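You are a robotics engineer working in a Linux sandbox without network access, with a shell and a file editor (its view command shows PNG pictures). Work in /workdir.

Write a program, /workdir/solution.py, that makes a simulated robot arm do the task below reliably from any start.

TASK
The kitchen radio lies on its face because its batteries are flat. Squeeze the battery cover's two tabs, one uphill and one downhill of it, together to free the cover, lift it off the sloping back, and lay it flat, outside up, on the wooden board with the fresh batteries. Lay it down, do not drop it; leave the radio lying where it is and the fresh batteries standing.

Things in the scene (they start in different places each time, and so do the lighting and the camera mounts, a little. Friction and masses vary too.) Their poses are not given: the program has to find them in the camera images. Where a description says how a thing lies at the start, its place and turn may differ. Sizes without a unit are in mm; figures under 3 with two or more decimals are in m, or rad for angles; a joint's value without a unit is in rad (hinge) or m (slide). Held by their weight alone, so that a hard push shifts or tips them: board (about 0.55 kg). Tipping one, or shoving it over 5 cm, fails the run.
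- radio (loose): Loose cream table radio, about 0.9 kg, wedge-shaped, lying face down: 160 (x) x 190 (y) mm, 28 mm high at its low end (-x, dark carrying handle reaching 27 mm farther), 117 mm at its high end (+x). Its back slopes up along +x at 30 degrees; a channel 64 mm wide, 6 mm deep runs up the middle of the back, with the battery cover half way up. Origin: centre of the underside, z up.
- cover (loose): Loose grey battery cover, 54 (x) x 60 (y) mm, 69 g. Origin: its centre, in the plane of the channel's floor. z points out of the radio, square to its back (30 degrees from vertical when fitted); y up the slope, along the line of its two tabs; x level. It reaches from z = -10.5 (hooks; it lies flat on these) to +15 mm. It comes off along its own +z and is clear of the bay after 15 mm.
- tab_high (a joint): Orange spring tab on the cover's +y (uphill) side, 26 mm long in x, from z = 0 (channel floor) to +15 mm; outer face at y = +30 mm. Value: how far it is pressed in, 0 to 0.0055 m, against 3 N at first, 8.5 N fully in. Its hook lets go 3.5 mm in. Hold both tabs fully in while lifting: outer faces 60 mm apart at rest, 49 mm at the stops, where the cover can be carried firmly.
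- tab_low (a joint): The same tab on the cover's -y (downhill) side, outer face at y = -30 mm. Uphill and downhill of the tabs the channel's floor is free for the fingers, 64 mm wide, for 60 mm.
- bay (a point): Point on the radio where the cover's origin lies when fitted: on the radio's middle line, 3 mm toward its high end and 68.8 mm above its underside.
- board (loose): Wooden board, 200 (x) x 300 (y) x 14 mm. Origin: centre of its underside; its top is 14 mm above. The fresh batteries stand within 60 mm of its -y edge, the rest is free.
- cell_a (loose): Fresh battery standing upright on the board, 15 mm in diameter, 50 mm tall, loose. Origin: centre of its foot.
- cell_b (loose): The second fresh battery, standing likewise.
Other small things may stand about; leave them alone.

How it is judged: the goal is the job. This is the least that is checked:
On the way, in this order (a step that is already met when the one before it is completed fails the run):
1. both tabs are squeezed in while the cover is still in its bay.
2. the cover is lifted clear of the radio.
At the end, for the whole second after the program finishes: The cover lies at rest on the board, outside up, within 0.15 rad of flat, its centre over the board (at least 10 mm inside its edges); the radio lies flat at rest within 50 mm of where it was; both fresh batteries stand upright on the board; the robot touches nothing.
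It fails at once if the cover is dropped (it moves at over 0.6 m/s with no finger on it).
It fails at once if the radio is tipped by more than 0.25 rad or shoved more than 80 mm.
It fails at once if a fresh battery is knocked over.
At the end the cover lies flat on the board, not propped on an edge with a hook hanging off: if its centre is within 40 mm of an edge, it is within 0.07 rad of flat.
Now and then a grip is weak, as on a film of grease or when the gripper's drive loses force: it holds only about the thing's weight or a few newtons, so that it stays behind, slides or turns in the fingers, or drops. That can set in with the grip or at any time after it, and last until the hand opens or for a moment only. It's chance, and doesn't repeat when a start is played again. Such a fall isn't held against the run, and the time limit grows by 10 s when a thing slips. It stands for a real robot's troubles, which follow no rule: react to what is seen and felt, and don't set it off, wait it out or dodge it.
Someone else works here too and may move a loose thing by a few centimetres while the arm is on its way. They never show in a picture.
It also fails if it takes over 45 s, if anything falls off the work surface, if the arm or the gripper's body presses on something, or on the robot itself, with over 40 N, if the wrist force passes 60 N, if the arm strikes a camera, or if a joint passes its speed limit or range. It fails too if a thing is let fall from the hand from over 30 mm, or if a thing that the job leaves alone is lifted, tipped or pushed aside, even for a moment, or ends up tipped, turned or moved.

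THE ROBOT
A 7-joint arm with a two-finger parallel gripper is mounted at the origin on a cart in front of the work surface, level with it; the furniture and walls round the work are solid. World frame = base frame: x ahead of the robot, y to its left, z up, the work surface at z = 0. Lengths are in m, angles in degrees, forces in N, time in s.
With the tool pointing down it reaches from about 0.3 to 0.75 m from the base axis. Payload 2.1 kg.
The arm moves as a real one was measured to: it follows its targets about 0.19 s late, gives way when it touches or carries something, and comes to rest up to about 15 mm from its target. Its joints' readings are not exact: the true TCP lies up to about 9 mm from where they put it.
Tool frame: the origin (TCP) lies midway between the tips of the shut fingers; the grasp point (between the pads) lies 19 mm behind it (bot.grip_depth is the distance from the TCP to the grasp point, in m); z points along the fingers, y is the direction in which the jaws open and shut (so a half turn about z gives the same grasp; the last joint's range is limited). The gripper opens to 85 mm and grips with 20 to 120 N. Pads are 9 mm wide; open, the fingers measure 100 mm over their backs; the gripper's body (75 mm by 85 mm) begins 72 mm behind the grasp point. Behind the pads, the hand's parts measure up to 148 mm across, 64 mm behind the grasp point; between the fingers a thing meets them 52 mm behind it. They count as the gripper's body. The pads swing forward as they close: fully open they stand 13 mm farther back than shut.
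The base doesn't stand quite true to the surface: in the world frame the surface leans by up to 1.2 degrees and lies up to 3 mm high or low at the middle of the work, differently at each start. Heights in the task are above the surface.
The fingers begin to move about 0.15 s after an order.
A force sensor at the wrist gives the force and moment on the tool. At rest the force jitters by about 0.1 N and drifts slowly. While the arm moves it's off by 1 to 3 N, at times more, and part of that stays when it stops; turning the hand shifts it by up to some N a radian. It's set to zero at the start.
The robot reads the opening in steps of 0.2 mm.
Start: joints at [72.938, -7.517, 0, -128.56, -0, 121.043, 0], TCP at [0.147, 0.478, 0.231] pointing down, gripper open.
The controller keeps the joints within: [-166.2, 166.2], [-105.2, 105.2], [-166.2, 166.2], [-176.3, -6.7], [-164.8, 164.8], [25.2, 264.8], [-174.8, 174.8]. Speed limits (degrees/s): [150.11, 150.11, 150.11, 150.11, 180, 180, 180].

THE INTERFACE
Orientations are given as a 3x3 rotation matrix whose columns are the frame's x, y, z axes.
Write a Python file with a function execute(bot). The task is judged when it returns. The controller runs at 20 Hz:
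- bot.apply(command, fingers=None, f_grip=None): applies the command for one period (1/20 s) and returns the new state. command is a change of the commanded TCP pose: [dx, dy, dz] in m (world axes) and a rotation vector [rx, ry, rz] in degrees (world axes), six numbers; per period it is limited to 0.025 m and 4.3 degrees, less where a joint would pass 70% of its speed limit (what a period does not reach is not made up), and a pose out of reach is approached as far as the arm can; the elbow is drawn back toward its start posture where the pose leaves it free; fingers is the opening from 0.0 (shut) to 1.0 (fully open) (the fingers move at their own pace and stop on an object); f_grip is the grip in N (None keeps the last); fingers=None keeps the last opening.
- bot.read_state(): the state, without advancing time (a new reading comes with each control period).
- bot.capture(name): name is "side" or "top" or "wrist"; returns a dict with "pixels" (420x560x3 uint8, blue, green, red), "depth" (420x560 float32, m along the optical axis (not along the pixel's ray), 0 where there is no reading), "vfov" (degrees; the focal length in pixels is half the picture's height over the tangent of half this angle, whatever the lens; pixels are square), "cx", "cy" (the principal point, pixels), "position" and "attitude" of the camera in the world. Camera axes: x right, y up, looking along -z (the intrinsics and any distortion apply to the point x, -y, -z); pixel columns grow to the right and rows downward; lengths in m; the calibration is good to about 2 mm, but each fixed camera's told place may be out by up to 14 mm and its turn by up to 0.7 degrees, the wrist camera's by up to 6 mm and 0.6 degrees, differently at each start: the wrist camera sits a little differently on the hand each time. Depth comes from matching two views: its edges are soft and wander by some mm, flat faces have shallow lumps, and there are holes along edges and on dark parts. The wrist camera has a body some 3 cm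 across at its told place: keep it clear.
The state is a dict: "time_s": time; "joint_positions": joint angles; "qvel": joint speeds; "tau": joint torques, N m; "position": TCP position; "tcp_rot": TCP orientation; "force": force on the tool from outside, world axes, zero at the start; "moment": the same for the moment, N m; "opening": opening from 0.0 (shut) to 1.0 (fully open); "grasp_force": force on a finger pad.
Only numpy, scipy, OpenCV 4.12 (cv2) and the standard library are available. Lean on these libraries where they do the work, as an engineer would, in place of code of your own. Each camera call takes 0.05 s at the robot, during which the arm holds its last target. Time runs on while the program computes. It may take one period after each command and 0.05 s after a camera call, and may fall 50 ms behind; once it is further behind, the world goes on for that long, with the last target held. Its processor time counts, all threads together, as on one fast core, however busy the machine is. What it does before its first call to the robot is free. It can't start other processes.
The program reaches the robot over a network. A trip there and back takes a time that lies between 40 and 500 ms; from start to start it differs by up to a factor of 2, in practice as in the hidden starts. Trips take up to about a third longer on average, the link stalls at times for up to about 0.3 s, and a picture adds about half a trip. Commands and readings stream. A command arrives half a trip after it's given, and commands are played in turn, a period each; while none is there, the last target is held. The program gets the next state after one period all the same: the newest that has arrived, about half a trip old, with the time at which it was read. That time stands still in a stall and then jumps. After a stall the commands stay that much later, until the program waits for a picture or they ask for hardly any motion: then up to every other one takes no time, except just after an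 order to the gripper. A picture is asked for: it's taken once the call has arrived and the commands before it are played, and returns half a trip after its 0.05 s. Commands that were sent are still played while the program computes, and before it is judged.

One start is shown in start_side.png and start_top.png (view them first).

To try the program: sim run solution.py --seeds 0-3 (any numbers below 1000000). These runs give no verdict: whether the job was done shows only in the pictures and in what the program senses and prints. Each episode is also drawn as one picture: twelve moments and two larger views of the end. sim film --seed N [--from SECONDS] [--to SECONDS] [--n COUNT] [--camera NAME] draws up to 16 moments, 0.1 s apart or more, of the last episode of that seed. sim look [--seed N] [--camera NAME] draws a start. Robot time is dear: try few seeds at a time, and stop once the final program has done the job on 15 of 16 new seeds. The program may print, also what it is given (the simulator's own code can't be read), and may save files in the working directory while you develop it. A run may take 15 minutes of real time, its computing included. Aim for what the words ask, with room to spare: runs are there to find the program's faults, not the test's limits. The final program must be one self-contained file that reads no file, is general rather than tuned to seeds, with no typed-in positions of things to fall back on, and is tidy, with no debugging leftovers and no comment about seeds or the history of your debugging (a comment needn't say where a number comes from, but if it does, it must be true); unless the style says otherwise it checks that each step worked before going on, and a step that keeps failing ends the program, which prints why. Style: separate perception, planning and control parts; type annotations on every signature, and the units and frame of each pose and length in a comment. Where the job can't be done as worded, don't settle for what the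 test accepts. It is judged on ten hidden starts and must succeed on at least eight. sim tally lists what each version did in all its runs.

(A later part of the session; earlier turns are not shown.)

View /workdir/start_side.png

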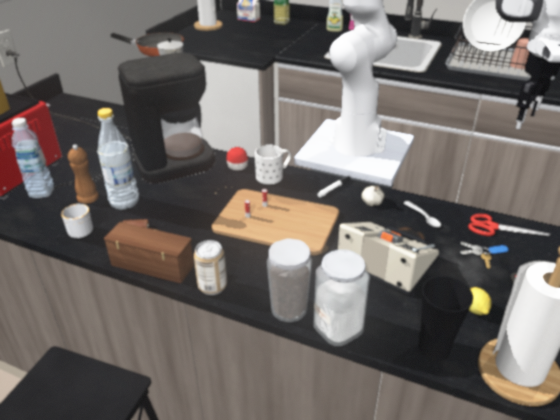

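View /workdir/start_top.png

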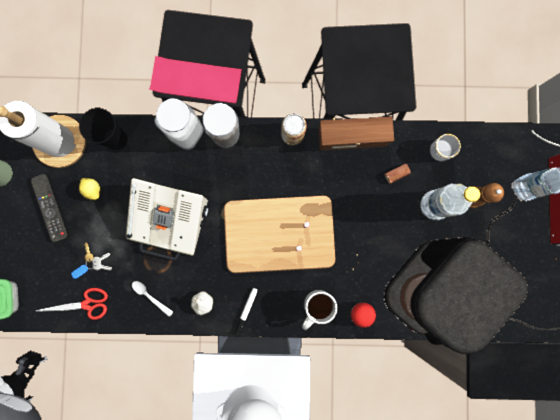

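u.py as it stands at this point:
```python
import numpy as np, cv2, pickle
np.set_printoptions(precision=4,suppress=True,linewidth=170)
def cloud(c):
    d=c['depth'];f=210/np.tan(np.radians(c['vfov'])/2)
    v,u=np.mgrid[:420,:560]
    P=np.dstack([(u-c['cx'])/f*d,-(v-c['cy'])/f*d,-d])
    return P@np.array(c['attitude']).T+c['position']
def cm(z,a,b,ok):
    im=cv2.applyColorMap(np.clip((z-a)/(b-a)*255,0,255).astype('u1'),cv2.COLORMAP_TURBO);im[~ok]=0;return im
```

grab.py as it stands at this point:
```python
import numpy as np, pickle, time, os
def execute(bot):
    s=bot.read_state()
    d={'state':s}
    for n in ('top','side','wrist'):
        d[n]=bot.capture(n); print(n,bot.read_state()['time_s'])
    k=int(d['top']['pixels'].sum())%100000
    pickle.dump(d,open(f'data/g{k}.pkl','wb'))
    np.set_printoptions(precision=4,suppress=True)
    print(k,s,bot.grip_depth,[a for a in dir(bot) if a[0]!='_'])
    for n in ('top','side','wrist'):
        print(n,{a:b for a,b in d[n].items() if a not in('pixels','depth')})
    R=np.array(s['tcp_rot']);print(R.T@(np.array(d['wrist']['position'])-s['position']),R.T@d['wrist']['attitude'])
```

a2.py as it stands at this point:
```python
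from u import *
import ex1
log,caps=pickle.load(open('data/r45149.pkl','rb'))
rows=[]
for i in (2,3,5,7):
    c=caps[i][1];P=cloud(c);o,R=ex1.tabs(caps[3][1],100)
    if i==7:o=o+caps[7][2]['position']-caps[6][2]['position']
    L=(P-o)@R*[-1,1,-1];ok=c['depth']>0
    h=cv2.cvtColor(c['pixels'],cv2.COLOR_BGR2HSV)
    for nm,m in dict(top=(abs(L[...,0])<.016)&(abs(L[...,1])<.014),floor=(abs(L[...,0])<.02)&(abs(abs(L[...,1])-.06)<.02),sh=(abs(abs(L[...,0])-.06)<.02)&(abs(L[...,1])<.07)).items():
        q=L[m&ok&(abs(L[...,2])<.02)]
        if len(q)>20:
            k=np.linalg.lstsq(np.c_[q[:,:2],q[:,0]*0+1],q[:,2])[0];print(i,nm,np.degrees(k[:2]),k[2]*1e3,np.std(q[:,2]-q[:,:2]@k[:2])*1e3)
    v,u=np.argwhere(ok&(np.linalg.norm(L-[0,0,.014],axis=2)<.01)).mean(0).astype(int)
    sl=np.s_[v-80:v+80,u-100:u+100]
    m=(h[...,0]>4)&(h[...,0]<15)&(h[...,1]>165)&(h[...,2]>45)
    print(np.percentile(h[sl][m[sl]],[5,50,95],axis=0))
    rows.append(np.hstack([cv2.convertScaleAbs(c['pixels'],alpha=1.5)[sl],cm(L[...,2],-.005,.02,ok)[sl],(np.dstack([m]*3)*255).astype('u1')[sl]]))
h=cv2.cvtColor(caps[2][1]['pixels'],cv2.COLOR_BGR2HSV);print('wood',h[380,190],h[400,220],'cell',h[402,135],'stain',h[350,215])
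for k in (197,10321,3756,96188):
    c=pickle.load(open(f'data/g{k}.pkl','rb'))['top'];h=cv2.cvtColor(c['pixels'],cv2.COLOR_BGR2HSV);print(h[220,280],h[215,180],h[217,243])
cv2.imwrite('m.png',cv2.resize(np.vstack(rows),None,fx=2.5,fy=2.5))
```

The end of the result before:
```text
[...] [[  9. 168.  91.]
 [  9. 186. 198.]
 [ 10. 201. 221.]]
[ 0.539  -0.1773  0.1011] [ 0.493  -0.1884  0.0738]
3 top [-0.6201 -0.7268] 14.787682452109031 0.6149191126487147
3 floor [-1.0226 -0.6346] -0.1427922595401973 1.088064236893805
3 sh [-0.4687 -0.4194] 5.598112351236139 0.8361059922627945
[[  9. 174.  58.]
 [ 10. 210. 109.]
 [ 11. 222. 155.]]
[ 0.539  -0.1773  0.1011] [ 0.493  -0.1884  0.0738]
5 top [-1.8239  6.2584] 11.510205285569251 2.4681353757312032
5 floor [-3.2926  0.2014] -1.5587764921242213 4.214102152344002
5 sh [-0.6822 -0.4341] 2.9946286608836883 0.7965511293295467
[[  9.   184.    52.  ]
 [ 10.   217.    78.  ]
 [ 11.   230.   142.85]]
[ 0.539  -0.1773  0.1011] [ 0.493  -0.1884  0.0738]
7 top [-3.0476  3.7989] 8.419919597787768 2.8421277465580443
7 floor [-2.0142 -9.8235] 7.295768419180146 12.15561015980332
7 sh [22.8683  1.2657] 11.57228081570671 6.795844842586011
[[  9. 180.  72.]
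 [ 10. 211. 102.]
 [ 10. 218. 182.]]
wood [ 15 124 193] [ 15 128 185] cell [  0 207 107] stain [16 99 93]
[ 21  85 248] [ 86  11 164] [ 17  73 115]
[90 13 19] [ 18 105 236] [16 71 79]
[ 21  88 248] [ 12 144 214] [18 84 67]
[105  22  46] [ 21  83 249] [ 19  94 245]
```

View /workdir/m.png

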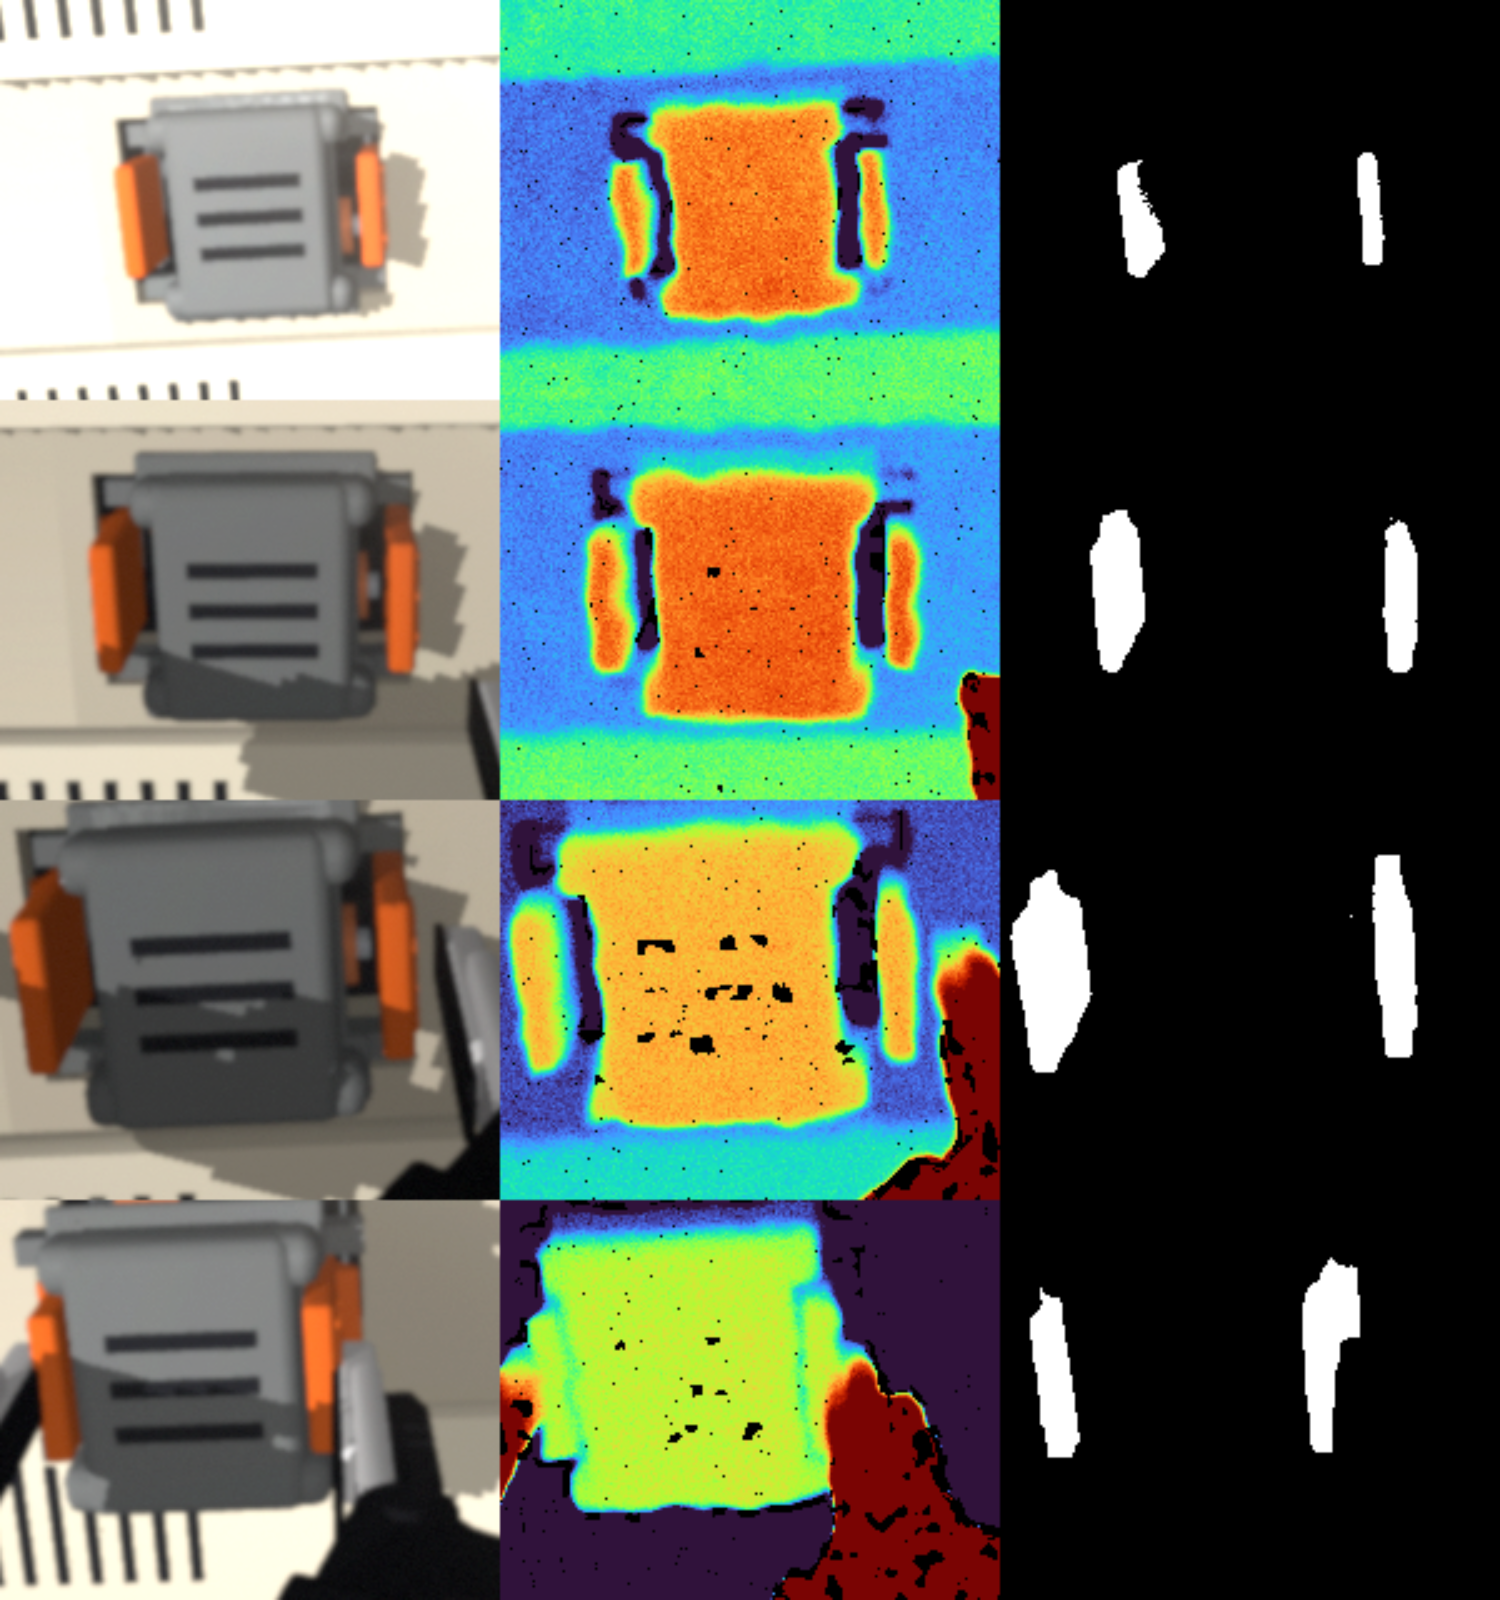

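```bash
cd /workdir; cat > solution.py <<'E'
"""Take the battery cover off the radio and lay it, outside up, on the board.

Lengths are in m, angles in rad, forces in N and times in s unless a comment says otherwise.
Frames:
  world  the robot's base, z up.
  tool   origin at the TCP, z along the fingers, y along the jaws' travel.
  cover  origin at its centre, level with the tabs' feet; z out of its outside, y through the tabs.
  board  origin at the centre of its top face, z up, y along its long side.
"""
from dataclasses import dataclass
from itertools import combinations
from typing import Any, Callable, Optional, Sequence

import cv2
import numpy as np
from scipy.ndimage import uniform_filter1d
from scipy.optimize import least_squares
from scipy.spatial.distance import cdist
from scipy.spatial.transform import Rotation

Array = np.ndarray

UP = np.array([0.0, 0.0, 1.0])         # world frame
COVER_TOP = 0.015                      # m, cover z of its outside face
COVER_FOOT = 0.0105                    # m, from the cover's origin down to its hooks
SLOPE = np.radians(30.0)               # rad, the radio's back against the level
RADIO_RADIUS = 0.125                   # m, level distance from the bay to the radio's corners
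BOARD_HALF = np.array([0.100, 0.150])  # m, half sizes along board x and y
STROKE = 0.085                         # m, the jaws' full opening
PERIOD = 0.05                          # s, one control period


class StepFailed(Exception):
    """A step's check did not pass; the message says why."""


@dataclass(frozen=True)
class Pose:
    """A frame within a parent frame, which is the world unless stated."""
    p: Array  # m, origin in the parent frame
    R: Array  # columns are the axes in the parent frame

    def to_parent(self, points: Array) -> Array:
        """Points in m, from this frame to the parent frame."""
        return points @ self.R.T + self.p

    def to_local(self, points: Array) -> Array:
        """Points in m, from the parent frame to this frame."""
        return (points - self.p) @ self.R

    def inverse(self) -> "Pose":
        return Pose(-self.p @ self.R, self.R.T)

    def __matmul__(self, child: "Pose") -> "Pose":
        return Pose(self.to_parent(child.p), self.R @ child.R)

    def shifted(self, offset: Array) -> "Pose":
        """This pose moved by offset (m, parent frame)."""
        return Pose(self.p + offset, self.R)

    def backed(self, distance: float) -> "Pose":
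        """This pose moved by distance (m) along its own -z."""
        return self.shifted(-distance * self.R[:, 2])


def unit(vector: Array) -> Array:
    return vector / np.linalg.norm(vector)


def axes(z: Array, y_hint: Array) -> Array:
    """The rotation matrix with unit axis z whose y axis is nearest to y_hint."""
    x = unit(np.cross(y_hint, z))
    return np.column_stack([x, np.cross(z, x), z])


def angle_between(a: Array, b: Array) -> float:
    """Angle (rad) between two unit vectors."""
    return float(np.arccos(np.clip(a @ b, -1.0, 1.0)))


def turn_between(start: Array, end: Array) -> Array:
    """Rotation vector (rad, world axes) that takes one orientation to another."""
    return Rotation.from_matrix(end @ start.T).as_rotvec()


# ---------------------------------------------------------------- perception

TAB_HSV = ((5, 155, 45), (14, 255, 255))
WOOD_HSV = ((10, 50, 35), (28, 175, 255))
FINGERTIP_SIDE = -0.0035  # m, tool x at which the fingertips' camera-side faces are seen
SLOT_SIZE = (0.0026, 0.024)  # m, cover x and y size of each of the three slots in its outside
SLOT_PITCH = 0.008        # m, along cover x
SLOT_MATCH = 0.55         # least correlation at which the slots count as seen
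PATCH_STEP = 0.0004       # m per pixel of a rectified patch


@dataclass(frozen=True)
class View:
    """One picture with its geometry."""
    pixels: Array      # BGR
    hsv: Array
    depth: Array       # m along the optical axis, 0 without a reading
    points: Array      # m, world frame, one per pixel
    camera: Pose       # world frame; x right, y down, z ahead
    intrinsics: Array  # pixels

    def coloured(self, hsv_range: tuple) -> Array:
        return cv2.inRange(self.hsv, *hsv_range) > 0

    def on_plane(self, pixels: Array, plane: Pose) -> Array:
        """Where the rays of (column, row) pixels meet a frame's xy plane (m, world frame)."""
        rays = np.c_[pixels, np.ones(len(pixels))] @ np.linalg.inv(self.intrinsics).T @ self.camera.R.T
        normal = plane.R[:, 2]
        return self.camera.p + rays * ((plane.p - self.camera.p) @ normal / (rays @ normal))[:, None]

    def patch(self, plane: Pose, half: int) -> Array:
        """Grey picture of a frame's xy plane, half pixels each way; columns run along x, rows along y."""
        seen = self.camera.inverse() @ plane
        steps = seen.R[:, :2] * PATCH_STEP
        homography = self.intrinsics @ np.c_[steps, seen.p - half * steps.sum(axis=1)]
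        flat = cv2.warpPerspective(self.pixels, homography, (2 * half + 1,) * 2,
                                   flags=cv2.INTER_LINEAR | cv2.WARP_INVERSE_MAP)
        return cv2.cvtColor(flat, cv2.COLOR_BGR2GRAY).astype(np.float32)


@dataclass(frozen=True)
class Board:
    pose: Pose        # world frame
    obstacles: Array  # m, board frame, one row (x, y, z) per thing seen standing on it


def make_view(shot: dict, correction: Array) -> View:
    """Unproject a capture; correction (m, world frame) is added to the camera's told place."""
    depth = shot["depth"]
    height, width = depth.shape
    focal = height / 2 / np.tan(np.radians(shot["vfov"]) / 2)
    camera = Pose(shot["position"] + correction, np.asarray(shot["attitude"]) * [1, -1, -1])
    rows, columns = np.ogrid[:height, :width]
    local = np.dstack([(columns - shot["cx"]) / focal * depth, (rows - shot["cy"]) / focal * depth, depth])
    intrinsics = np.array([[focal, 0, shot["cx"]], [0, focal, shot["cy"]], [0, 0, 1]])
    return View(shot["pixels"], cv2.cvtColor(shot["pixels"], cv2.COLOR_BGR2HSV), depth,
                camera.to_parent(local), camera, intrinsics)


def grown(mask: Array, radius: int) -> Array:
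    """The mask dilated by radius pixels."""
    return cv2.dilate(mask.astype(np.uint8), np.ones((2 * radius + 1,) * 2, np.uint8)) > 0


def blob_centres(view: View, mask: Array, least: float, most: float) -> list[Array]:
    """Centres (m, world frame) of the mask's blobs whose area lies between least and most (m^2)."""
    count, labels, stats, _ = cv2.connectedComponentsWithStats(mask.astype(np.uint8))
    centres = []
    for label in range(1, count):
        left, top, width, height, pixel_count = stats[label]
        box = np.s_[top:top + height, left:left + width]
        blob = (labels[box] == label) & (view.depth[box] > 0)
        if blob.sum() < 3:
            continue
        area = pixel_count * (np.median(view.depth[box][blob]) / view.intrinsics[0, 0]) ** 2
        if least < area < most:
            centres.append(np.median(view.points[box][blob], axis=0))
    return centres


def fit_plane(points: Array, facing: Array) -> tuple[Array, Array]:
    """Centre (m) and unit normal, toward facing, of the plane through most points; in their frame."""
    points = kept = points[::len(points) // 2000 + 1]
    for _ in range(5):
        centre = kept.mean(axis=0)
        normal = np.linalg.svd(kept - centre, full_matrices=False)[2][2]
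        misfit = np.abs((points - centre) @ normal)
        kept = points[misfit <= 2.5 * np.median(misfit)]
    return centre, normal * np.sign(normal @ facing)


def tab_pairs(view: View) -> list[tuple[Array, Array]]:
    """Centres (m, world frame) of orange blobs sized and spaced like the two tabs."""
    tabs = blob_centres(view, view.coloured(TAB_HSV), 30e-6, 700e-6)
    return [(a, b) for a, b in combinations(tabs, 2) if 0.038 < np.linalg.norm(a - b) < 0.070]


def spot_cover(view: View) -> Optional[Array]:
    """Rough centre (m, world frame) of the cover from afar: two tabs with plain grey between."""
    best, least_saturation = None, 70.0
    for a, b in tab_pairs(view):
        middle = (a + b) / 2
        pixel = view.intrinsics @ view.camera.to_local(middle)
        saturation = np.median(cv2.getRectSubPix(view.hsv, (5, 5), tuple(pixel[:2] / pixel[2]))[..., 1])
        if saturation < least_saturation and -0.02 < middle[2] < 0.15:
            best, least_saturation = middle, saturation
    return best


def spot_fitted_cover(view: View) -> Optional[Pose]:
    """Rough pose (world frame) of the fitted cover, turned as the slope round it is."""
    centre = spot_cover(view)
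    if centre is None:
        return None
    _, normal = fit_plane(view.points[np.linalg.norm(view.points - centre, axis=2) < 0.075], UP)
    outward = np.sin(SLOPE) * unit(normal * [1, 1, 0]) + np.cos(SLOPE) * UP
    return Pose(centre, axes(outward, UP)).backed(COVER_TOP / 2)


def match_slots(view: View, face: Pose) -> tuple[float, Pose]:
    """Slide and turn a guess of the outside face (world frame) onto the slots; also the correlation."""
    y, x = np.abs(np.mgrid[-38:39, -34:35]) * PATCH_STEP
    off_slot = np.minimum(x, np.abs(x - SLOT_PITCH))
    slots = ((off_slot < SLOT_SIZE[0] / 2) & (y < SLOT_SIZE[1] / 2)).astype(np.float32)
    template = cv2.GaussianBlur(slots, (0, 0), 1.2)

    def match(degrees: float) -> tuple[float, float, Pose]:
        turned = Pose(face.p, face.R @ Rotation.from_euler("z", degrees, degrees=True).as_matrix())
        shade = np.log(view.patch(turned, 62) + 8.0)
        dark_lines = cv2.morphologyEx(shade, cv2.MORPH_BLACKHAT, np.ones((1, 15), np.uint8))
        scores = cv2.matchTemplate(dark_lines, template, cv2.TM_CCOEFF_NORMED)
        _, score, _, place = cv2.minMaxLoc(scores)
        shift = (np.array(place) - np.array(scores.shape[::-1]) // 2) * PATCH_STEP
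        return score, degrees, turned.shifted(turned.R[:, :2] @ shift)

    rough = max(map(match, np.arange(-20.0, 21.0, 4.0)))[1]
    score, _, pose = max(map(match, rough + np.arange(-2.0, 2.1, 0.5)))
    return score, pose


def find_cover(view: View) -> Optional[Pose]:
    """Pose (world frame) of the cover from close by, or None unless its outside is seen."""
    seen = view.points[::2, ::2][view.depth[::2, ::2] > 0]
    best, best_score = None, SLOT_MATCH
    for a, b in tab_pairs(view):
        middle = (a + b) / 2
        between = seen[np.linalg.norm(seen - middle, axis=1) < 0.017]
        if len(between) < 40:
            continue
        centre, normal = fit_plane(between, view.camera.p - middle)
        guess = Pose(middle + normal * ((centre - middle) @ normal), axes(normal, a - b))
        score, face = match_slots(view, guess)
        if score > best_score:
            best, best_score = face, score
    if best is None:
        return None
    on_face = np.all(np.abs(best.to_local(seen)) < [0.019, 0.014, 0.005], axis=1)
    _, normal = fit_plane(seen[on_face], best.R[:, 2])
    return Pose(best.p, axes(normal, best.R[:, 1])).backed(COVER_TOP)


def find_resting_cover(view: View) -> Optional[Pose]:
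    """As find_cover, with the tilt taken from the wider surface beside the cover if it lies flat on that."""
    cover = find_cover(view)
    if cover is None:
        return None
    seen = view.points[::3, ::3][view.depth[::3, ::3] > 0]
    reach = np.abs(cover.to_local(seen))  # m, cover frame
    beside = seen[np.all(reach < [0.080, 0.070, 0.018], axis=1) & (reach[:, 0] > 0.040)]
    if len(beside) < 200:
        return cover
    _, normal = fit_plane(beside, cover.R[:, 2])
    if angle_between(normal, cover.R[:, 2]) > 0.1:
        return cover
    return Pose(cover.backed(-COVER_TOP).p, axes(normal, cover.R[:, 1])).backed(COVER_TOP)


def level_pose(x: float, y: float, z: float, yaw: float) -> Pose:
    """A level frame at x, y, z (m, world frame), turned by yaw (rad)."""
    return Pose(np.array([x, y, z]), Rotation.from_euler("z", yaw).as_matrix())


def inside_board(points: Array) -> Array:
    """How far (m) points (m, board frame) lie inside the board's nearest edge."""
    return np.min(BOARD_HALF - np.abs(points[..., :2]), axis=-1)


def find_board(view: View) -> Optional[Board]:
    """The board in a picture that shows all of it: a low wooden patch of the right size."""
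    wood = view.coloured(WOOD_HSV) & ((np.abs(view.points[..., 2] - 0.014) < 0.025) | (view.depth == 0))
    wood = cv2.morphologyEx(wood.astype(np.uint8), cv2.MORPH_OPEN, np.ones((31, 31), np.uint8))
    best, least_misfit = None, 0.06
    for outline in cv2.findContours(wood, cv2.RETR_EXTERNAL, cv2.CHAIN_APPROX_SIMPLE)[0]:
        rim = view.on_plane(outline[:, 0], level_pose(0.0, 0.0, 0.014, 0.0))
        centre, size, degrees = cv2.minAreaRect(rim[:, :2].astype(np.float32))
        misfit = np.abs(np.sort(size) - 2 * BOARD_HALF).max()
        if misfit < least_misfit:
            yaw = np.radians(degrees + (90 if size[0] > size[1] else 0))
            best, least_misfit = level_pose(*centre, 0.014, yaw), misfit
    return None if best is None else track_board(view, Board(best, np.empty((0, 3))))


def track_board(view: View, known: Board) -> Optional[Board]:
    """Refit the board to whichever of its edges show, and add what is seen standing on it."""
    valid, wood = view.depth > 0, view.coloured(WOOD_HSV)
    samples = view.points[wood & valid][::5]
    local = known.pose.to_local(samples)
    samples = samples[(inside_board(local) > 0) & (np.abs(local[:, 2]) < 0.035)]
    if len(samples) < 300:
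        return None
    centre, normal = fit_plane(samples, UP)
    height = np.where(valid, (view.points - centre) @ normal, 0.0)  # m above the board
    blur = 4 + int(0.006 * view.intrinsics[0, 0] / np.linalg.norm(view.camera.p - centre))  # pixels

    hidden = grown(np.pad(height[1:-1, 1:-1] > 0.02, 1, constant_values=True), blur)
    top_face = (wood & (height > -0.009) & (height < 0.02)).astype(np.uint8)
    outlines = cv2.findContours(top_face, cv2.RETR_EXTERNAL, cv2.CHAIN_APPROX_NONE)[0]
    outline = max(outlines, key=cv2.contourArea)[::2, 0]
    rim = view.on_plane(outline[~hidden[outline[:, 1], outline[:, 0]]],
                        Pose(centre, axes(normal, known.pose.R[:, 1])))

    def moved(change: Array) -> Pose:
        return known.pose @ level_pose(change[0], change[1], centre[2] - known.pose.p[2], change[2])

    def misfit(change: Array) -> Array:
        return np.r_[inside_board(moved(change).to_local(rim)), change * [0.3, 0.3, 0.1]]

    pose = moved(least_squares(misfit, np.zeros(3), loss="soft_l1", f_scale=0.002, max_nfev=40).x)
    standing = (height > 0.008) & ~wood & ~grown(height > 0.07, blur)
    standing[standing] = inside_board(pose.to_local(view.points[standing])) > -0.01
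    obstacles = [pose.to_local(point) for point in blob_centres(view, standing, 40e-6, np.inf)]
    return Board(pose, np.vstack([known.obstacles, *obstacles]))


class Cameras:
    """Takes pictures and corrects the cameras' told places. Make it with the hand open and at rest."""

    def __init__(self, bot: Any, tool: Pose) -> None:
        """tool is the TCP's present pose (world frame)."""
        self._bot = bot
        view = make_view(bot.capture("wrist"), np.zeros(3))
        told = tool.inverse() @ view.camera
        self._correction = -self._finger_offset(view, tool)  # m, tool frame
        self._mount = told.shifted(self._correction)         # the wrist camera in the tool frame

    @staticmethod
    def _finger_offset(view: View, tool: Pose) -> Array:
        """How far (m, tool frame) the open fingers appear to the side of where they are."""
        hand = ~grown((view.depth == 0) | (view.depth > 0.2), 1)
        points = tool.to_local(view.points[hand])
        tips = points[np.abs(points[:, 2] + 0.026) < 0.008]
        fingers = [tips[tips[:, 1] > 0], tips[tips[:, 1] < 0]]
        if min(map(len, fingers)) < 20:
            return np.zeros(3)
        x = np.mean([np.percentile(finger[:, 0], 30) for finger in fingers]) - FINGERTIP_SIDE
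        y = np.mean([np.median(finger[:, 1]) for finger in fingers])
        return np.clip([x, y, 0.0], -0.008, 0.008)

    def wrist(self) -> View:
        shot = self._bot.capture("wrist")
        tool_axes = (np.asarray(shot["attitude"]) * [1, -1, -1]) @ self._mount.R.T
        return make_view(shot, tool_axes @ self._correction)

    def top(self) -> View:
        """The overhead picture, raised or lowered to put the work surface at world z = 0."""
        shot = self._bot.capture("top")
        points = make_view(shot, np.zeros(3)).points[::4, ::4]
        surface = points[(np.abs(points[..., 2]) < 0.04) & (np.linalg.norm(points, axis=2) < 0.75)]
        return make_view(shot, -np.median(surface[:, 2]) * UP)

    def tool_at(self, view: View) -> Pose:
        """The TCP's pose (world frame) when a wrist picture was taken."""
        return view.camera @ self._mount.inverse()


# ------------------------------------------------------------------ planning

CARRY_HEIGHT = 0.160  # m, world z of the TCP at which the cover clears the radio's high end


def pad_setback(gap: float) -> float:
    """How far (m) behind the TCP the fingertips stand with the jaws gap (m) apart."""
    return 0.013 * (gap / STROKE) ** 2.2


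def grasp_pose(cover: Pose) -> Pose:
    """Tool pose (world frame) at the cover's origin, jaws across the tabs, within the last joint's range."""
    easy = np.arctan2(cover.p[1], cover.p[0]) - np.radians(30.0)  # rad, world heading of tool y
    along = cover.R[:, 1]
    if along @ [np.cos(easy), np.sin(easy), 0.0] < 0:
        along = -along
    return Pose(cover.p, axes(-cover.R[:, 2], along))


def viewing_pose(place: Array, tool: Pose, height: float) -> Pose:
    """Tool pose (world frame), pointing down at world z = height (m), with place (m, world) in free view."""
    down = axes(-UP, tool.R[:, 1])
    return Pose(np.r_[place[:2], height] + 0.04 * down[:, 0], down)


def choose_spot(board: Board, bay: Array, near: Array) -> Array:
    """A roomy place on the board, else close to near; bay, near and the result in m, world frame."""
    grid = np.mgrid[-0.05:0.051:0.005, -0.10:0.101:0.005, 0:1].reshape(3, -1).T  # m, board frame
    spots = board.pose.to_parent(grid)
    spare = np.min([inside_board(grid) - 0.040,
                    cdist(grid[:, :2], board.obstacles[:, :2]).min(axis=1, initial=1.0) - 0.055,
                    np.linalg.norm((spots - bay)[:, :2], axis=1) - RADIO_RADIUS - 0.050], axis=0)
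    travel = np.linalg.norm((spots - near)[:, :2], axis=1)
    return spots[np.argmax(np.minimum(spare, 0.035) - 0.05 * travel)]


def carry_route(start: Array, end: Array, board: Board) -> list[Array]:
    """Waypoints between start and end (all m, world frame): up, then bent so as not to pass over a cell."""
    raised = np.r_[start[:2], end[2]]
    cells = board.pose.to_parent(board.obstacles)[:, :2]
    sideways = unit(np.cross(UP, end - raised) + 1e-9)

    def cost(bend: float) -> float:
        middle = (raised + end) / 2 + bend * sideways
        path = np.vstack([np.linspace(raised, middle, 15), np.linspace(middle, end, 15)])
        return 0.1 * abs(bend) - cdist(path[:, :2], cells).min(initial=0.075)

    return [raised, (raised + end) / 2 + min(np.linspace(-0.06, 0.06, 9), key=cost) * sideways]


def laying_pose(spot: Array, tool: Pose, cover: Pose) -> Pose:
    """Tool pose that lays the held cover flat on spot (m), from both present poses; all world frame."""
    held = tool.inverse() @ cover
    if angle_between(cover.R[:, 2], -tool.R[:, 2]) < 0.07:  # no more than the depth's lumps explain
        held = Pose(held.p, axes(-UP, held.R[:, 1]))
    return Pose(spot + COVER_FOOT * UP, axes(UP, cover.R[:, 1])) @ held.inverse()


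def lies_well(cover: Pose, board: Board) -> bool:
    """Whether the cover (world frame) lies flat on the board with every hook on the wood."""
    place = board.pose.to_local(cover.p)
    return bool(inside_board(place) > 0.035 and abs(place[2] - COVER_FOOT) < 0.008
                and angle_between(cover.R[:, 2], UP) < 0.08)


# ------------------------------------------------------------------- control

GRIP_FORCE = 40.0    # N
TOUCH_FORCE = 1.6    # N, change of force that counts as contact
TOUCH_SPEED = 0.012  # m/s
LAG = 6              # periods from giving a target to reading the arm there
TRIM_GAIN = 0.09     # share of the pose error that is added to the command each period


class Arm:
    """Moves the TCP along a reference, trimming the command so that the soft arm really gets there."""

    def __init__(self, bot: Any) -> None:
        self._bot = bot
        self._state = bot.read_state()
        self._fresh = True                     # whether the last period brought a new reading
        self._references = [self.pose] * LAG   # world frame, oldest first
        self._forces = [self._state["force"]]  # N, world axes, oldest first

    @property
    def pose(self) -> Pose:
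        """The TCP as read, world frame."""
        return Pose(np.asarray(self._state["position"]), np.asarray(self._state["tcp_rot"]))

    @property
    def reference(self) -> Pose:
        """Where the TCP is meant to be, world frame."""
        return self._references[-1]

    @property
    def gap(self) -> float:
        """The jaws' opening, m."""
        return self._state["opening"] * STROKE

    def force(self, periods: int) -> Array:
        """Force on the tool (N, world axes), averaged over the last periods."""
        return np.mean(self._forces[-periods:], axis=0)

    def is_empty(self) -> bool:
        """Whether the jaws have shut further than the cover would let them."""
        return self.gap < 0.040

    def is_squeezing(self) -> bool:
        """Whether the jaws stand firmly on both tabs' stops."""
        return 0.043 < self.gap < 0.051 and self._state["grasp_force"] > 12.0

    def step(self, reference: Pose, gap: Optional[float] = None, free: Optional[Array] = None) -> None:
        """One period to reference (world frame) and gap (m); no trim along the world direction free."""
        due, now = self._references[0], self.pose
        shift, turn = reference.p - self.reference.p, turn_between(self.reference.R, reference.R)
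        slow = (np.linalg.norm(reference.p - due.p) < 0.02
                and np.linalg.norm(turn_between(due.R, reference.R)) < 0.03)
        if slow and self._fresh:
            error = np.clip(due.p - now.p, -0.012, 0.012)
            if free is not None:
                error -= free * (error @ free)
            shift = shift + TRIM_GAIN * error
            turn = turn + TRIM_GAIN * np.clip(turn_between(now.R, due.R), -0.1, 0.1)
        state = self._bot.apply(np.r_[shift, np.degrees(turn)],
                                fingers=None if gap is None else gap / STROKE,
                                f_grip=None if gap is None else GRIP_FORCE)
        self._fresh = state["time_s"] > self._state["time_s"]
        self._state = state
        self._references = self._references[1:] + [reference]
        self._forces = self._forces[-9:] + [state["force"]]

    def wait(self, seconds: float) -> None:
        for _ in range(round(seconds / PERIOD)):
            self.step(self.reference)

    def move(self, goal: Pose, speed: float, via: Sequence[Array] = (),
             stop: Optional[Callable[[], bool]] = None) -> bool:
        """Go smoothly through via (m) to goal (world frame) at up to speed (m/s); False if stop cut in."""
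        start = self.reference
        corners = np.array([start.p, *via, goal.p])
        run = np.r_[0.0, np.cumsum(np.linalg.norm(np.diff(corners, axis=0), axis=1))]
        turn = turn_between(start.R, goal.R)
        duration = np.pi / 2 * max(run[-1] / speed, np.linalg.norm(turn) / 1.1, 1.5 * np.sqrt(run[-1]), 0.1)
        shares = (1 - np.cos(np.linspace(0, np.pi, int(duration / PERIOD) + 2)[1:])) / 2
        path = np.column_stack([np.interp(shares * run[-1], run, column) for column in corners.T])
        if len(via):
            path = uniform_filter1d(path, 5, axis=0, mode="nearest")
            path[-1] = goal.p
        for point, share in zip(path, shares):
            self.step(Pose(point, Rotation.from_rotvec(share * turn).as_matrix() @ start.R))
            if stop is not None and stop():
                return False
        return True

    def settle(self, tolerance: float, timeout: float = 1.5) -> None:
        """Hold until the TCP stays within tolerance (m) of the reference, for at most timeout (s)."""
        calm = 0
        for _ in range(round(timeout / PERIOD)):
            self.step(self.reference)
            close = (np.linalg.norm(self.reference.p - self.pose.p) < tolerance
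                     and np.linalg.norm(turn_between(self.pose.R, self.reference.R)) < 10 * tolerance)
            calm = calm + self._fresh if close else 0
            if calm >= 3:
                return

    def force_guard(self, direction: Array, limit: float) -> Callable[[], bool]:
        """A test for more than limit (N) of new resistance to motion along direction (world axes)."""
        before = self.force(5)
        return lambda: bool((before - self.force(2)) @ direction > limit)

    def touch(self, direction: Array, reach: float) -> Optional[Array]:
        """Creep up to reach (m) along direction (world axes); the TCP (m, world) at contact, or None."""
        touching = self.force_guard(direction, TOUCH_FORCE)
        start = self.reference.p
        while (self.reference.p - start) @ direction < reach:
            advance = TOUCH_SPEED * PERIOD if self._fresh else 0.0
            self.step(self.reference.shifted(advance * direction), free=direction)
            if touching():
                return self.pose.p
        return None

    def set_gap(self, gap: float) -> None:
        """Order the jaws to gap (m) at their own pace."""
        self.step(self.reference, gap)

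    def ease_gap(self, gap: float, seconds: float, back_off: float = 0.0) -> None:
        """Bring the jaws slowly to gap (m) while drawing back by back_off (m) along tool -z."""
        count = round(seconds / PERIOD)
        for between in np.linspace(self.gap, gap, count + 1)[1:]:
            self.step(self.reference.backed(back_off / count), between)


# ------------------------------------------------------------------- the job

OPEN_GAP = 0.074      # m, jaws straddling the tabs
SQUEEZED_GAP = 0.049  # m, tabs at their stops
TIP_HEIGHT = 0.002    # m, cover z of the fingertips in the grip
ATTEMPTS = 5


class Job:
    """The sequence of steps, each checked before the next."""

    def __init__(self, bot: Any) -> None:
        self.arm = Arm(bot)
        self.home = self.arm.pose  # world frame; clear of the overhead camera's view of the work
        self.cameras = Cameras(bot, self.home)
        self.bay, self.board = self.survey()  # bay: the fitted cover's pose, world frame

    def survey(self) -> tuple[Pose, Board]:
        """The fitted cover's rough pose (world frame) and the board, from overhead."""
        for _ in range(ATTEMPTS):
            view = self.cameras.top()
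            cover, board = spot_fitted_cover(view), find_board(view)
            if cover is not None and board is not None:
                return cover, board
        raise StepFailed("the overhead camera does not show both the cover and the board")

    def look(self) -> Optional[Pose]:
        """The resting cover's pose (world frame) if the wrist camera shows it from here."""
        return find_resting_cover(self.cameras.wrist()) or find_resting_cover(self.cameras.wrist())

    def travel(self, goal: Pose) -> None:
        """Take the empty hand to goal (world frame), rising first if it lies off to the side."""
        here = self.arm.reference.p
        height = max(here[2], goal.p[2], CARRY_HEIGHT)
        aside = np.linalg.norm((goal.p - here)[:2]) > 0.06
        self.arm.move(goal, 0.42, [np.r_[here[:2], height], np.r_[goal.p[:2], height]] if aside else [])
        self.arm.settle(0.008)

    def locate(self) -> Pose:
        """The cover's pose (world frame): from here, else from higher up, else by the overhead camera."""
        cover = self.look()
        if cover is None:
            self.travel(viewing_pose(self.arm.pose.p, self.arm.reference, 0.22))
            cover = self.look()
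        if cover is None:
            tool = self.arm.reference
            place = spot_cover(self.cameras.top())
            if place is None:
                self.travel(self.home)
                place = spot_cover(self.cameras.top())
            self.travel(tool if place is None else viewing_pose(place, tool, CARRY_HEIGHT))
            cover = self.look()
        if cover is None:
            raise StepFailed("the cover is not seen lying outside up anywhere")
        return cover

    def line_up(self, cover: Pose) -> Pose:
        """Bring the open fingers just over the tabs; the grasp pose (world frame) as seen from there."""
        if angle_between(cover.R[:, 2], UP) > np.radians(50.0):
            raise StepFailed("the cover lies too steeply to be gripped")
        self.arm.set_gap(OPEN_GAP)
        grasp = grasp_pose(cover)
        for _ in range(4):
            if (np.linalg.norm(grasp.to_local(self.arm.pose.p)[:2]) > 0.05
                    or np.linalg.norm(turn_between(self.arm.pose.R, grasp.R)) > 0.35):
                self.travel(grasp.backed(0.08))
            self.arm.move(grasp.backed(0.018), 0.15)
            self.arm.settle(0.002)
            cover = self.look()
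            if cover is None:
                raise StepFailed("the cover went out of sight during the approach")
            grasp = grasp_pose(cover)
            if (np.linalg.norm(grasp.to_local(self.arm.pose.p)[:2]) < 0.0035
                    and np.linalg.norm(turn_between(self.arm.pose.R, grasp.R)) < 0.06):
                return grasp
        raise StepFailed("the fingers do not line up with the tabs")

    def straddle(self, grasp: Pose) -> None:
        """Lower the fingers beside the tabs, taking their depth from the floor's touch where there is one."""
        inward = grasp.R[:, 2]
        on_floor = grasp.backed(-pad_setback(OPEN_GAP))  # fingertips at cover z = 0, world frame
        blocked = self.arm.force_guard(inward, 3.5)
        self.arm.move(on_floor.backed(0.007), 0.04, stop=blocked)
        if not blocked():
            self.arm.settle(0.002, 0.6)
        if blocked():
            raise StepFailed("the fingers met something on their way down beside the tabs")
        cover = self.look()
        if cover is not None:
            miss = grasp.to_local(cover.p) * [1, 1, 0]  # m, tool frame
            if np.linalg.norm(miss) > 0.006:
                raise StepFailed("the cover has moved from between the fingers")
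            on_floor = on_floor.shifted(grasp.R @ miss)
            self.arm.step(on_floor.backed(0.007))
        contact = self.arm.touch(inward, 0.020)
        if contact is not None:
            on_floor = on_floor.backed(max(-on_floor.to_local(contact)[2], -0.006))
        swing = pad_setback(OPEN_GAP) - pad_setback(SQUEEZED_GAP)
        self.arm.step(on_floor.backed(swing), free=inward)
        self.arm.wait(0.2)
        self.arm.settle(0.0015, 1.0)

    def squeeze(self) -> None:
        """Press both tabs to their stops."""
        self.arm.ease_gap(SQUEEZED_GAP - 0.004, 0.6, TIP_HEIGHT)
        self.arm.set_gap(0.0)
        self.arm.wait(0.3)
        for _ in range(12):
            self.arm.wait(PERIOD)
            if self.arm.is_squeezing():
                return
        raise StepFailed(f"the tabs are not held at their stops (jaws {self.arm.gap * 1000:.0f} mm apart)")

    def held_cover(self, view: View) -> Pose:
        """The cover's pose (world frame) in a wrist picture, provided that it is between the fingers."""
        cover = find_cover(view)
        if (self.arm.is_empty() or cover is None
                or np.linalg.norm(cover.p - self.cameras.tool_at(view).p) > 0.022):
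            raise StepFailed("the cover has slipped from the fingers")
        return cover

    def lift(self) -> None:
        """Draw the cover straight out along its own z."""
        caught = self.arm.force_guard(-self.arm.reference.R[:, 2], 7.0)
        if not self.arm.move(self.arm.reference.backed(0.04), 0.06, stop=caught):
            raise StepFailed("the cover is caught and does not lift")
        self.arm.settle(0.006, 0.6)
        self.held_cover(self.cameras.wrist())

    def carry(self) -> Array:
        """Carry the cover to just over a free spot of the board; the spot (m, world frame)."""
        self.board = track_board(self.cameras.top(), self.board) or self.board
        start = self.arm.reference
        spot = choose_spot(self.board, self.bay.p, start.p)
        over = viewing_pose(spot, start, CARRY_HEIGHT)
        if not self.arm.move(over, 0.3, carry_route(start.p, over.p, self.board), self.arm.is_empty):
            raise StepFailed("the cover has slipped from the fingers on the way")
        self.arm.settle(0.012, 0.6)
        view = self.cameras.wrist()
        cover = self.held_cover(view)
        self.board = track_board(view, self.board) or self.board
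        spot = choose_spot(self.board, self.bay.p, spot)
        goal = laying_pose(spot, self.cameras.tool_at(view), cover)
        self.arm.move(goal.shifted(0.012 * UP), 0.18, [goal.p + 0.08 * UP], self.arm.is_empty)
        self.arm.settle(0.003, 1.0)
        return spot

    def lay_down(self, spot: Array) -> None:
        """Level the cover if it has turned in the fingers, and lower it until it touches spot (m, world)."""
        view = self.cameras.wrist()
        cover = self.held_cover(view)
        if angle_between(cover.R[:, 2], UP) > 0.1:
            self.arm.move(laying_pose(spot, self.cameras.tool_at(view), cover).shifted(0.012 * UP), 0.05)
            self.arm.settle(0.003, 1.0)
        if self.arm.touch(-UP, 0.04) is None:
            raise StepFailed("the board was not felt under the cover")
        self.arm.step(self.arm.reference.shifted((self.arm.pose.p - self.arm.reference.p) * UP), free=UP)

    def let_go(self) -> None:
        """Open the fingers gently and draw them back along their own axis."""
        if self.arm.is_empty():
            self.arm.move(self.arm.reference.backed(0.03), 0.15)
        self.arm.ease_gap(OPEN_GAP, 0.5)
        for _ in range(20):
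            self.arm.wait(PERIOD)
            if self.arm.gap > OPEN_GAP - 0.003:
                break
        rise = np.clip(CARRY_HEIGHT - 0.02 - self.arm.reference.p[2], 0.01, None)
        self.arm.move(self.arm.reference.backed(rise), 0.18)
        self.arm.settle(0.008, 0.6)

    def is_done(self, cover: Pose) -> bool:
        """Whether the released cover (world frame) lies well on the board as that is seen now."""
        if inside_board(self.board.pose.to_local(cover.p)) < -0.03:
            return False
        self.board = track_board(self.cameras.wrist(), Board(self.board.pose, self.board.obstacles)) or self.board
        return lies_well(cover, self.board)

    def run(self) -> None:
        self.arm.move(grasp_pose(self.bay).backed(0.09), 0.45, [grasp_pose(self.bay).backed(0.14).p])
        self.arm.settle(0.012, 0.8)
        cover = self.bay = self.locate()
        for _ in range(ATTEMPTS):
            trouble = "the cover does not lie flat on the board"
            try:
                self.straddle(self.line_up(cover))
                self.squeeze()
                self.lift()
                self.lay_down(self.carry())
            except StepFailed as failure:
                trouble = str(failure)
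                print(f"Setback: {trouble}.")
            self.let_go()
            cover = self.locate()
            if self.is_done(cover):
                return
        raise StepFailed(f"after {ATTEMPTS} attempts, {trouble}")


def execute(bot: Any) -> None:
    try:
        Job(bot).run()
        print("Done: the cover is seen lying flat on the board, outside up.")
    except StepFailed as failure:
        print(f"Gave up: {failure}.")
E
cat > a3.py <<'E'
from u import *
from solution import *
import time
for k in (197,10321,3756,96188):
    d=pickle.load(open(f'data/g{k}.pkl','rb'))
    class B:
        def capture(s,n):return d[n]
    C=Cameras(B(),Pose(d['state']['position'],d['state']['tcp_rot']));t=time.time();v=C.top()
    c=spot_fitted_cover(v);b=find_board(v);print(time.time()-t,C._correction,c.p,c.R[:,1],b.pose.p,b.pose.R[:,1],'\n',b.obstacles,choose_spot(b,c.p,c.p))
log,caps=pickle.load(open('data/r45149.pkl','rb'))
import solution
ms=solution.match_slots
def m(v,f):
    r=ms(v,f);print('  score',r[0]);return r
solution.match_slots=m
for i in range(2,8):
    t=time.time();v=make_view(caps[i][1],np.zeros(3));c=find_resting_cover(v);print(i,round(time.time()-t,3),c.p,c.R[:,1],c.R[:,2],caps[i][2]['joint_positions'].round())
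b=find_board(make_view(caps[0][1],UP*.015));print(b,track_board(make_view(caps[8][1],UP*.015),b))
E
OMP_NUM_THREADS=1 python3 a3.py
```

```text
0.041383981704711914 [-0.003   0.0005 -0.    ] [0.5595 0.194  0.0627] [ 0.837  -0.2222  0.5   ] [ 0.5158 -0.1387  0.0087] [-0.0779  0.997   0.    ] 
 [[ 0.0226 -0.1012  0.0224]
 [-0.0676 -0.0105  0.0223]] [ 0.5349 -0.062   0.0087]
0.024224281311035156 [-0.0017 -0.0047 -0.    ] [ 0.509  -0.1578  0.0626] [0.8313 0.2426 0.5   ] [0.5369 0.2182 0.0091] [-0.0333 -0.9994  0.    ] 
 [[-0.0605  0.0376  0.0244]
 [-0.0468  0.0934  0.0198]] [0.5116 0.209  0.0091]
0.02314138412475586 [-0.0035  0.0002 -0.    ] [0.5262 0.1964 0.0701] [ 0.8434 -0.1968  0.5   ] [ 0.5103 -0.1455  0.0076] [-0.1909 -0.9816  0.    ] 
 [[-0.0281  0.0636  0.0256]
 [-0.0005  0.0105  0.0239]] [ 0.5001 -0.0671  0.0076]
0.021969318389892578 [ 0.0011 -0.0005 -0.    ] [ 0.4991 -0.1868  0.0665] [0.8651 0.0397 0.5   ] [0.5467 0.1491 0.013 ] [-0.1342 -0.991   0.    ] 
 [[-0.066   0.0015  0.023 ]
 [-0.0174  0.0697  0.027 ]] [0.5233 0.1624 0.013 ]
  score 0.9856976866722107
2 0.034 [ 0.5233 -0.1775  0.075 ] [-0.8316 -0.2526 -0.4947] [-0.4778 -0.1289  0.869 ] [  40.  -33.  -77. -158.  -36.  166. -109.]
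  score 0.9833219051361084
3 0.028 [ 0.5219 -0.1799  0.0748] [0.8304 0.2548 0.4955] [-0.4803 -0.1236  0.8684] [  71.  -24. -101. -150.   -4.  175. -137.]
  score 0.9778251051902771
4 0.028 [ 0.522  -0.1801  0.0751] [-0.8328 -0.2503 -0.4938] [-0.479  -0.1215  0.8694] [  77.  -22. -105. -150.    5.  177. -141.]
  score 0.9599908590316772
5 0.028 [ 0.5294 -0.181   0.0756] [-0.8287 -0.2642 -0.4933] [-0.4777 -0.1252  0.8696] [  96.  -23. -121. -147.    8.  182. -143.]
  score 0.9506432414054871
6 0.027 [ 0.5358 -0.1807  0.0755] [-0.8329 -0.2488 -0.4942] [-0.4799 -0.1198  0.8691] [  90.  -25. -116. -147.    8.  180. -144.]
  score 0.9528757333755493
7 0.03 [ 0.5156 -0.1873  0.1109] [-0.8365 -0.2566 -0.4841] [-0.4707 -0.1159  0.8747] [  71.  -21.  -99. -150.    9.  175. -144.]
Board(pose=Pose(p=array([0.5369, 0.2186, 0.021 ]), R=array([[-0.9994, -0.0333,  0.    ],
       [ 0.0333, -0.9994,  0.    ],
       [ 0.    ,  0.    ,  1.    ]])), obstacles=array([[-0.0606,  0.038 ,  0.0244],
       [-0.0468,  0.0938,  0.0198]])) Board(pose=Pose(p=array([0.5363, 0.2179, 0.0209]), R=array([[-0.9996, -0.0281,  0.    ],
       [ 0.0281, -0.9996,  0.    ],
       [ 0.    ,  0.    ,  1.    ]])), obstacles=array([[-0.0606,  0.038 ,  0.0244],
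       [-0.0468,  0.0938,  0.0198],
       [-0.0626,  0.0373,  0.025 ],
       [-0.0438,  0.0962,  0.0254]]))
```

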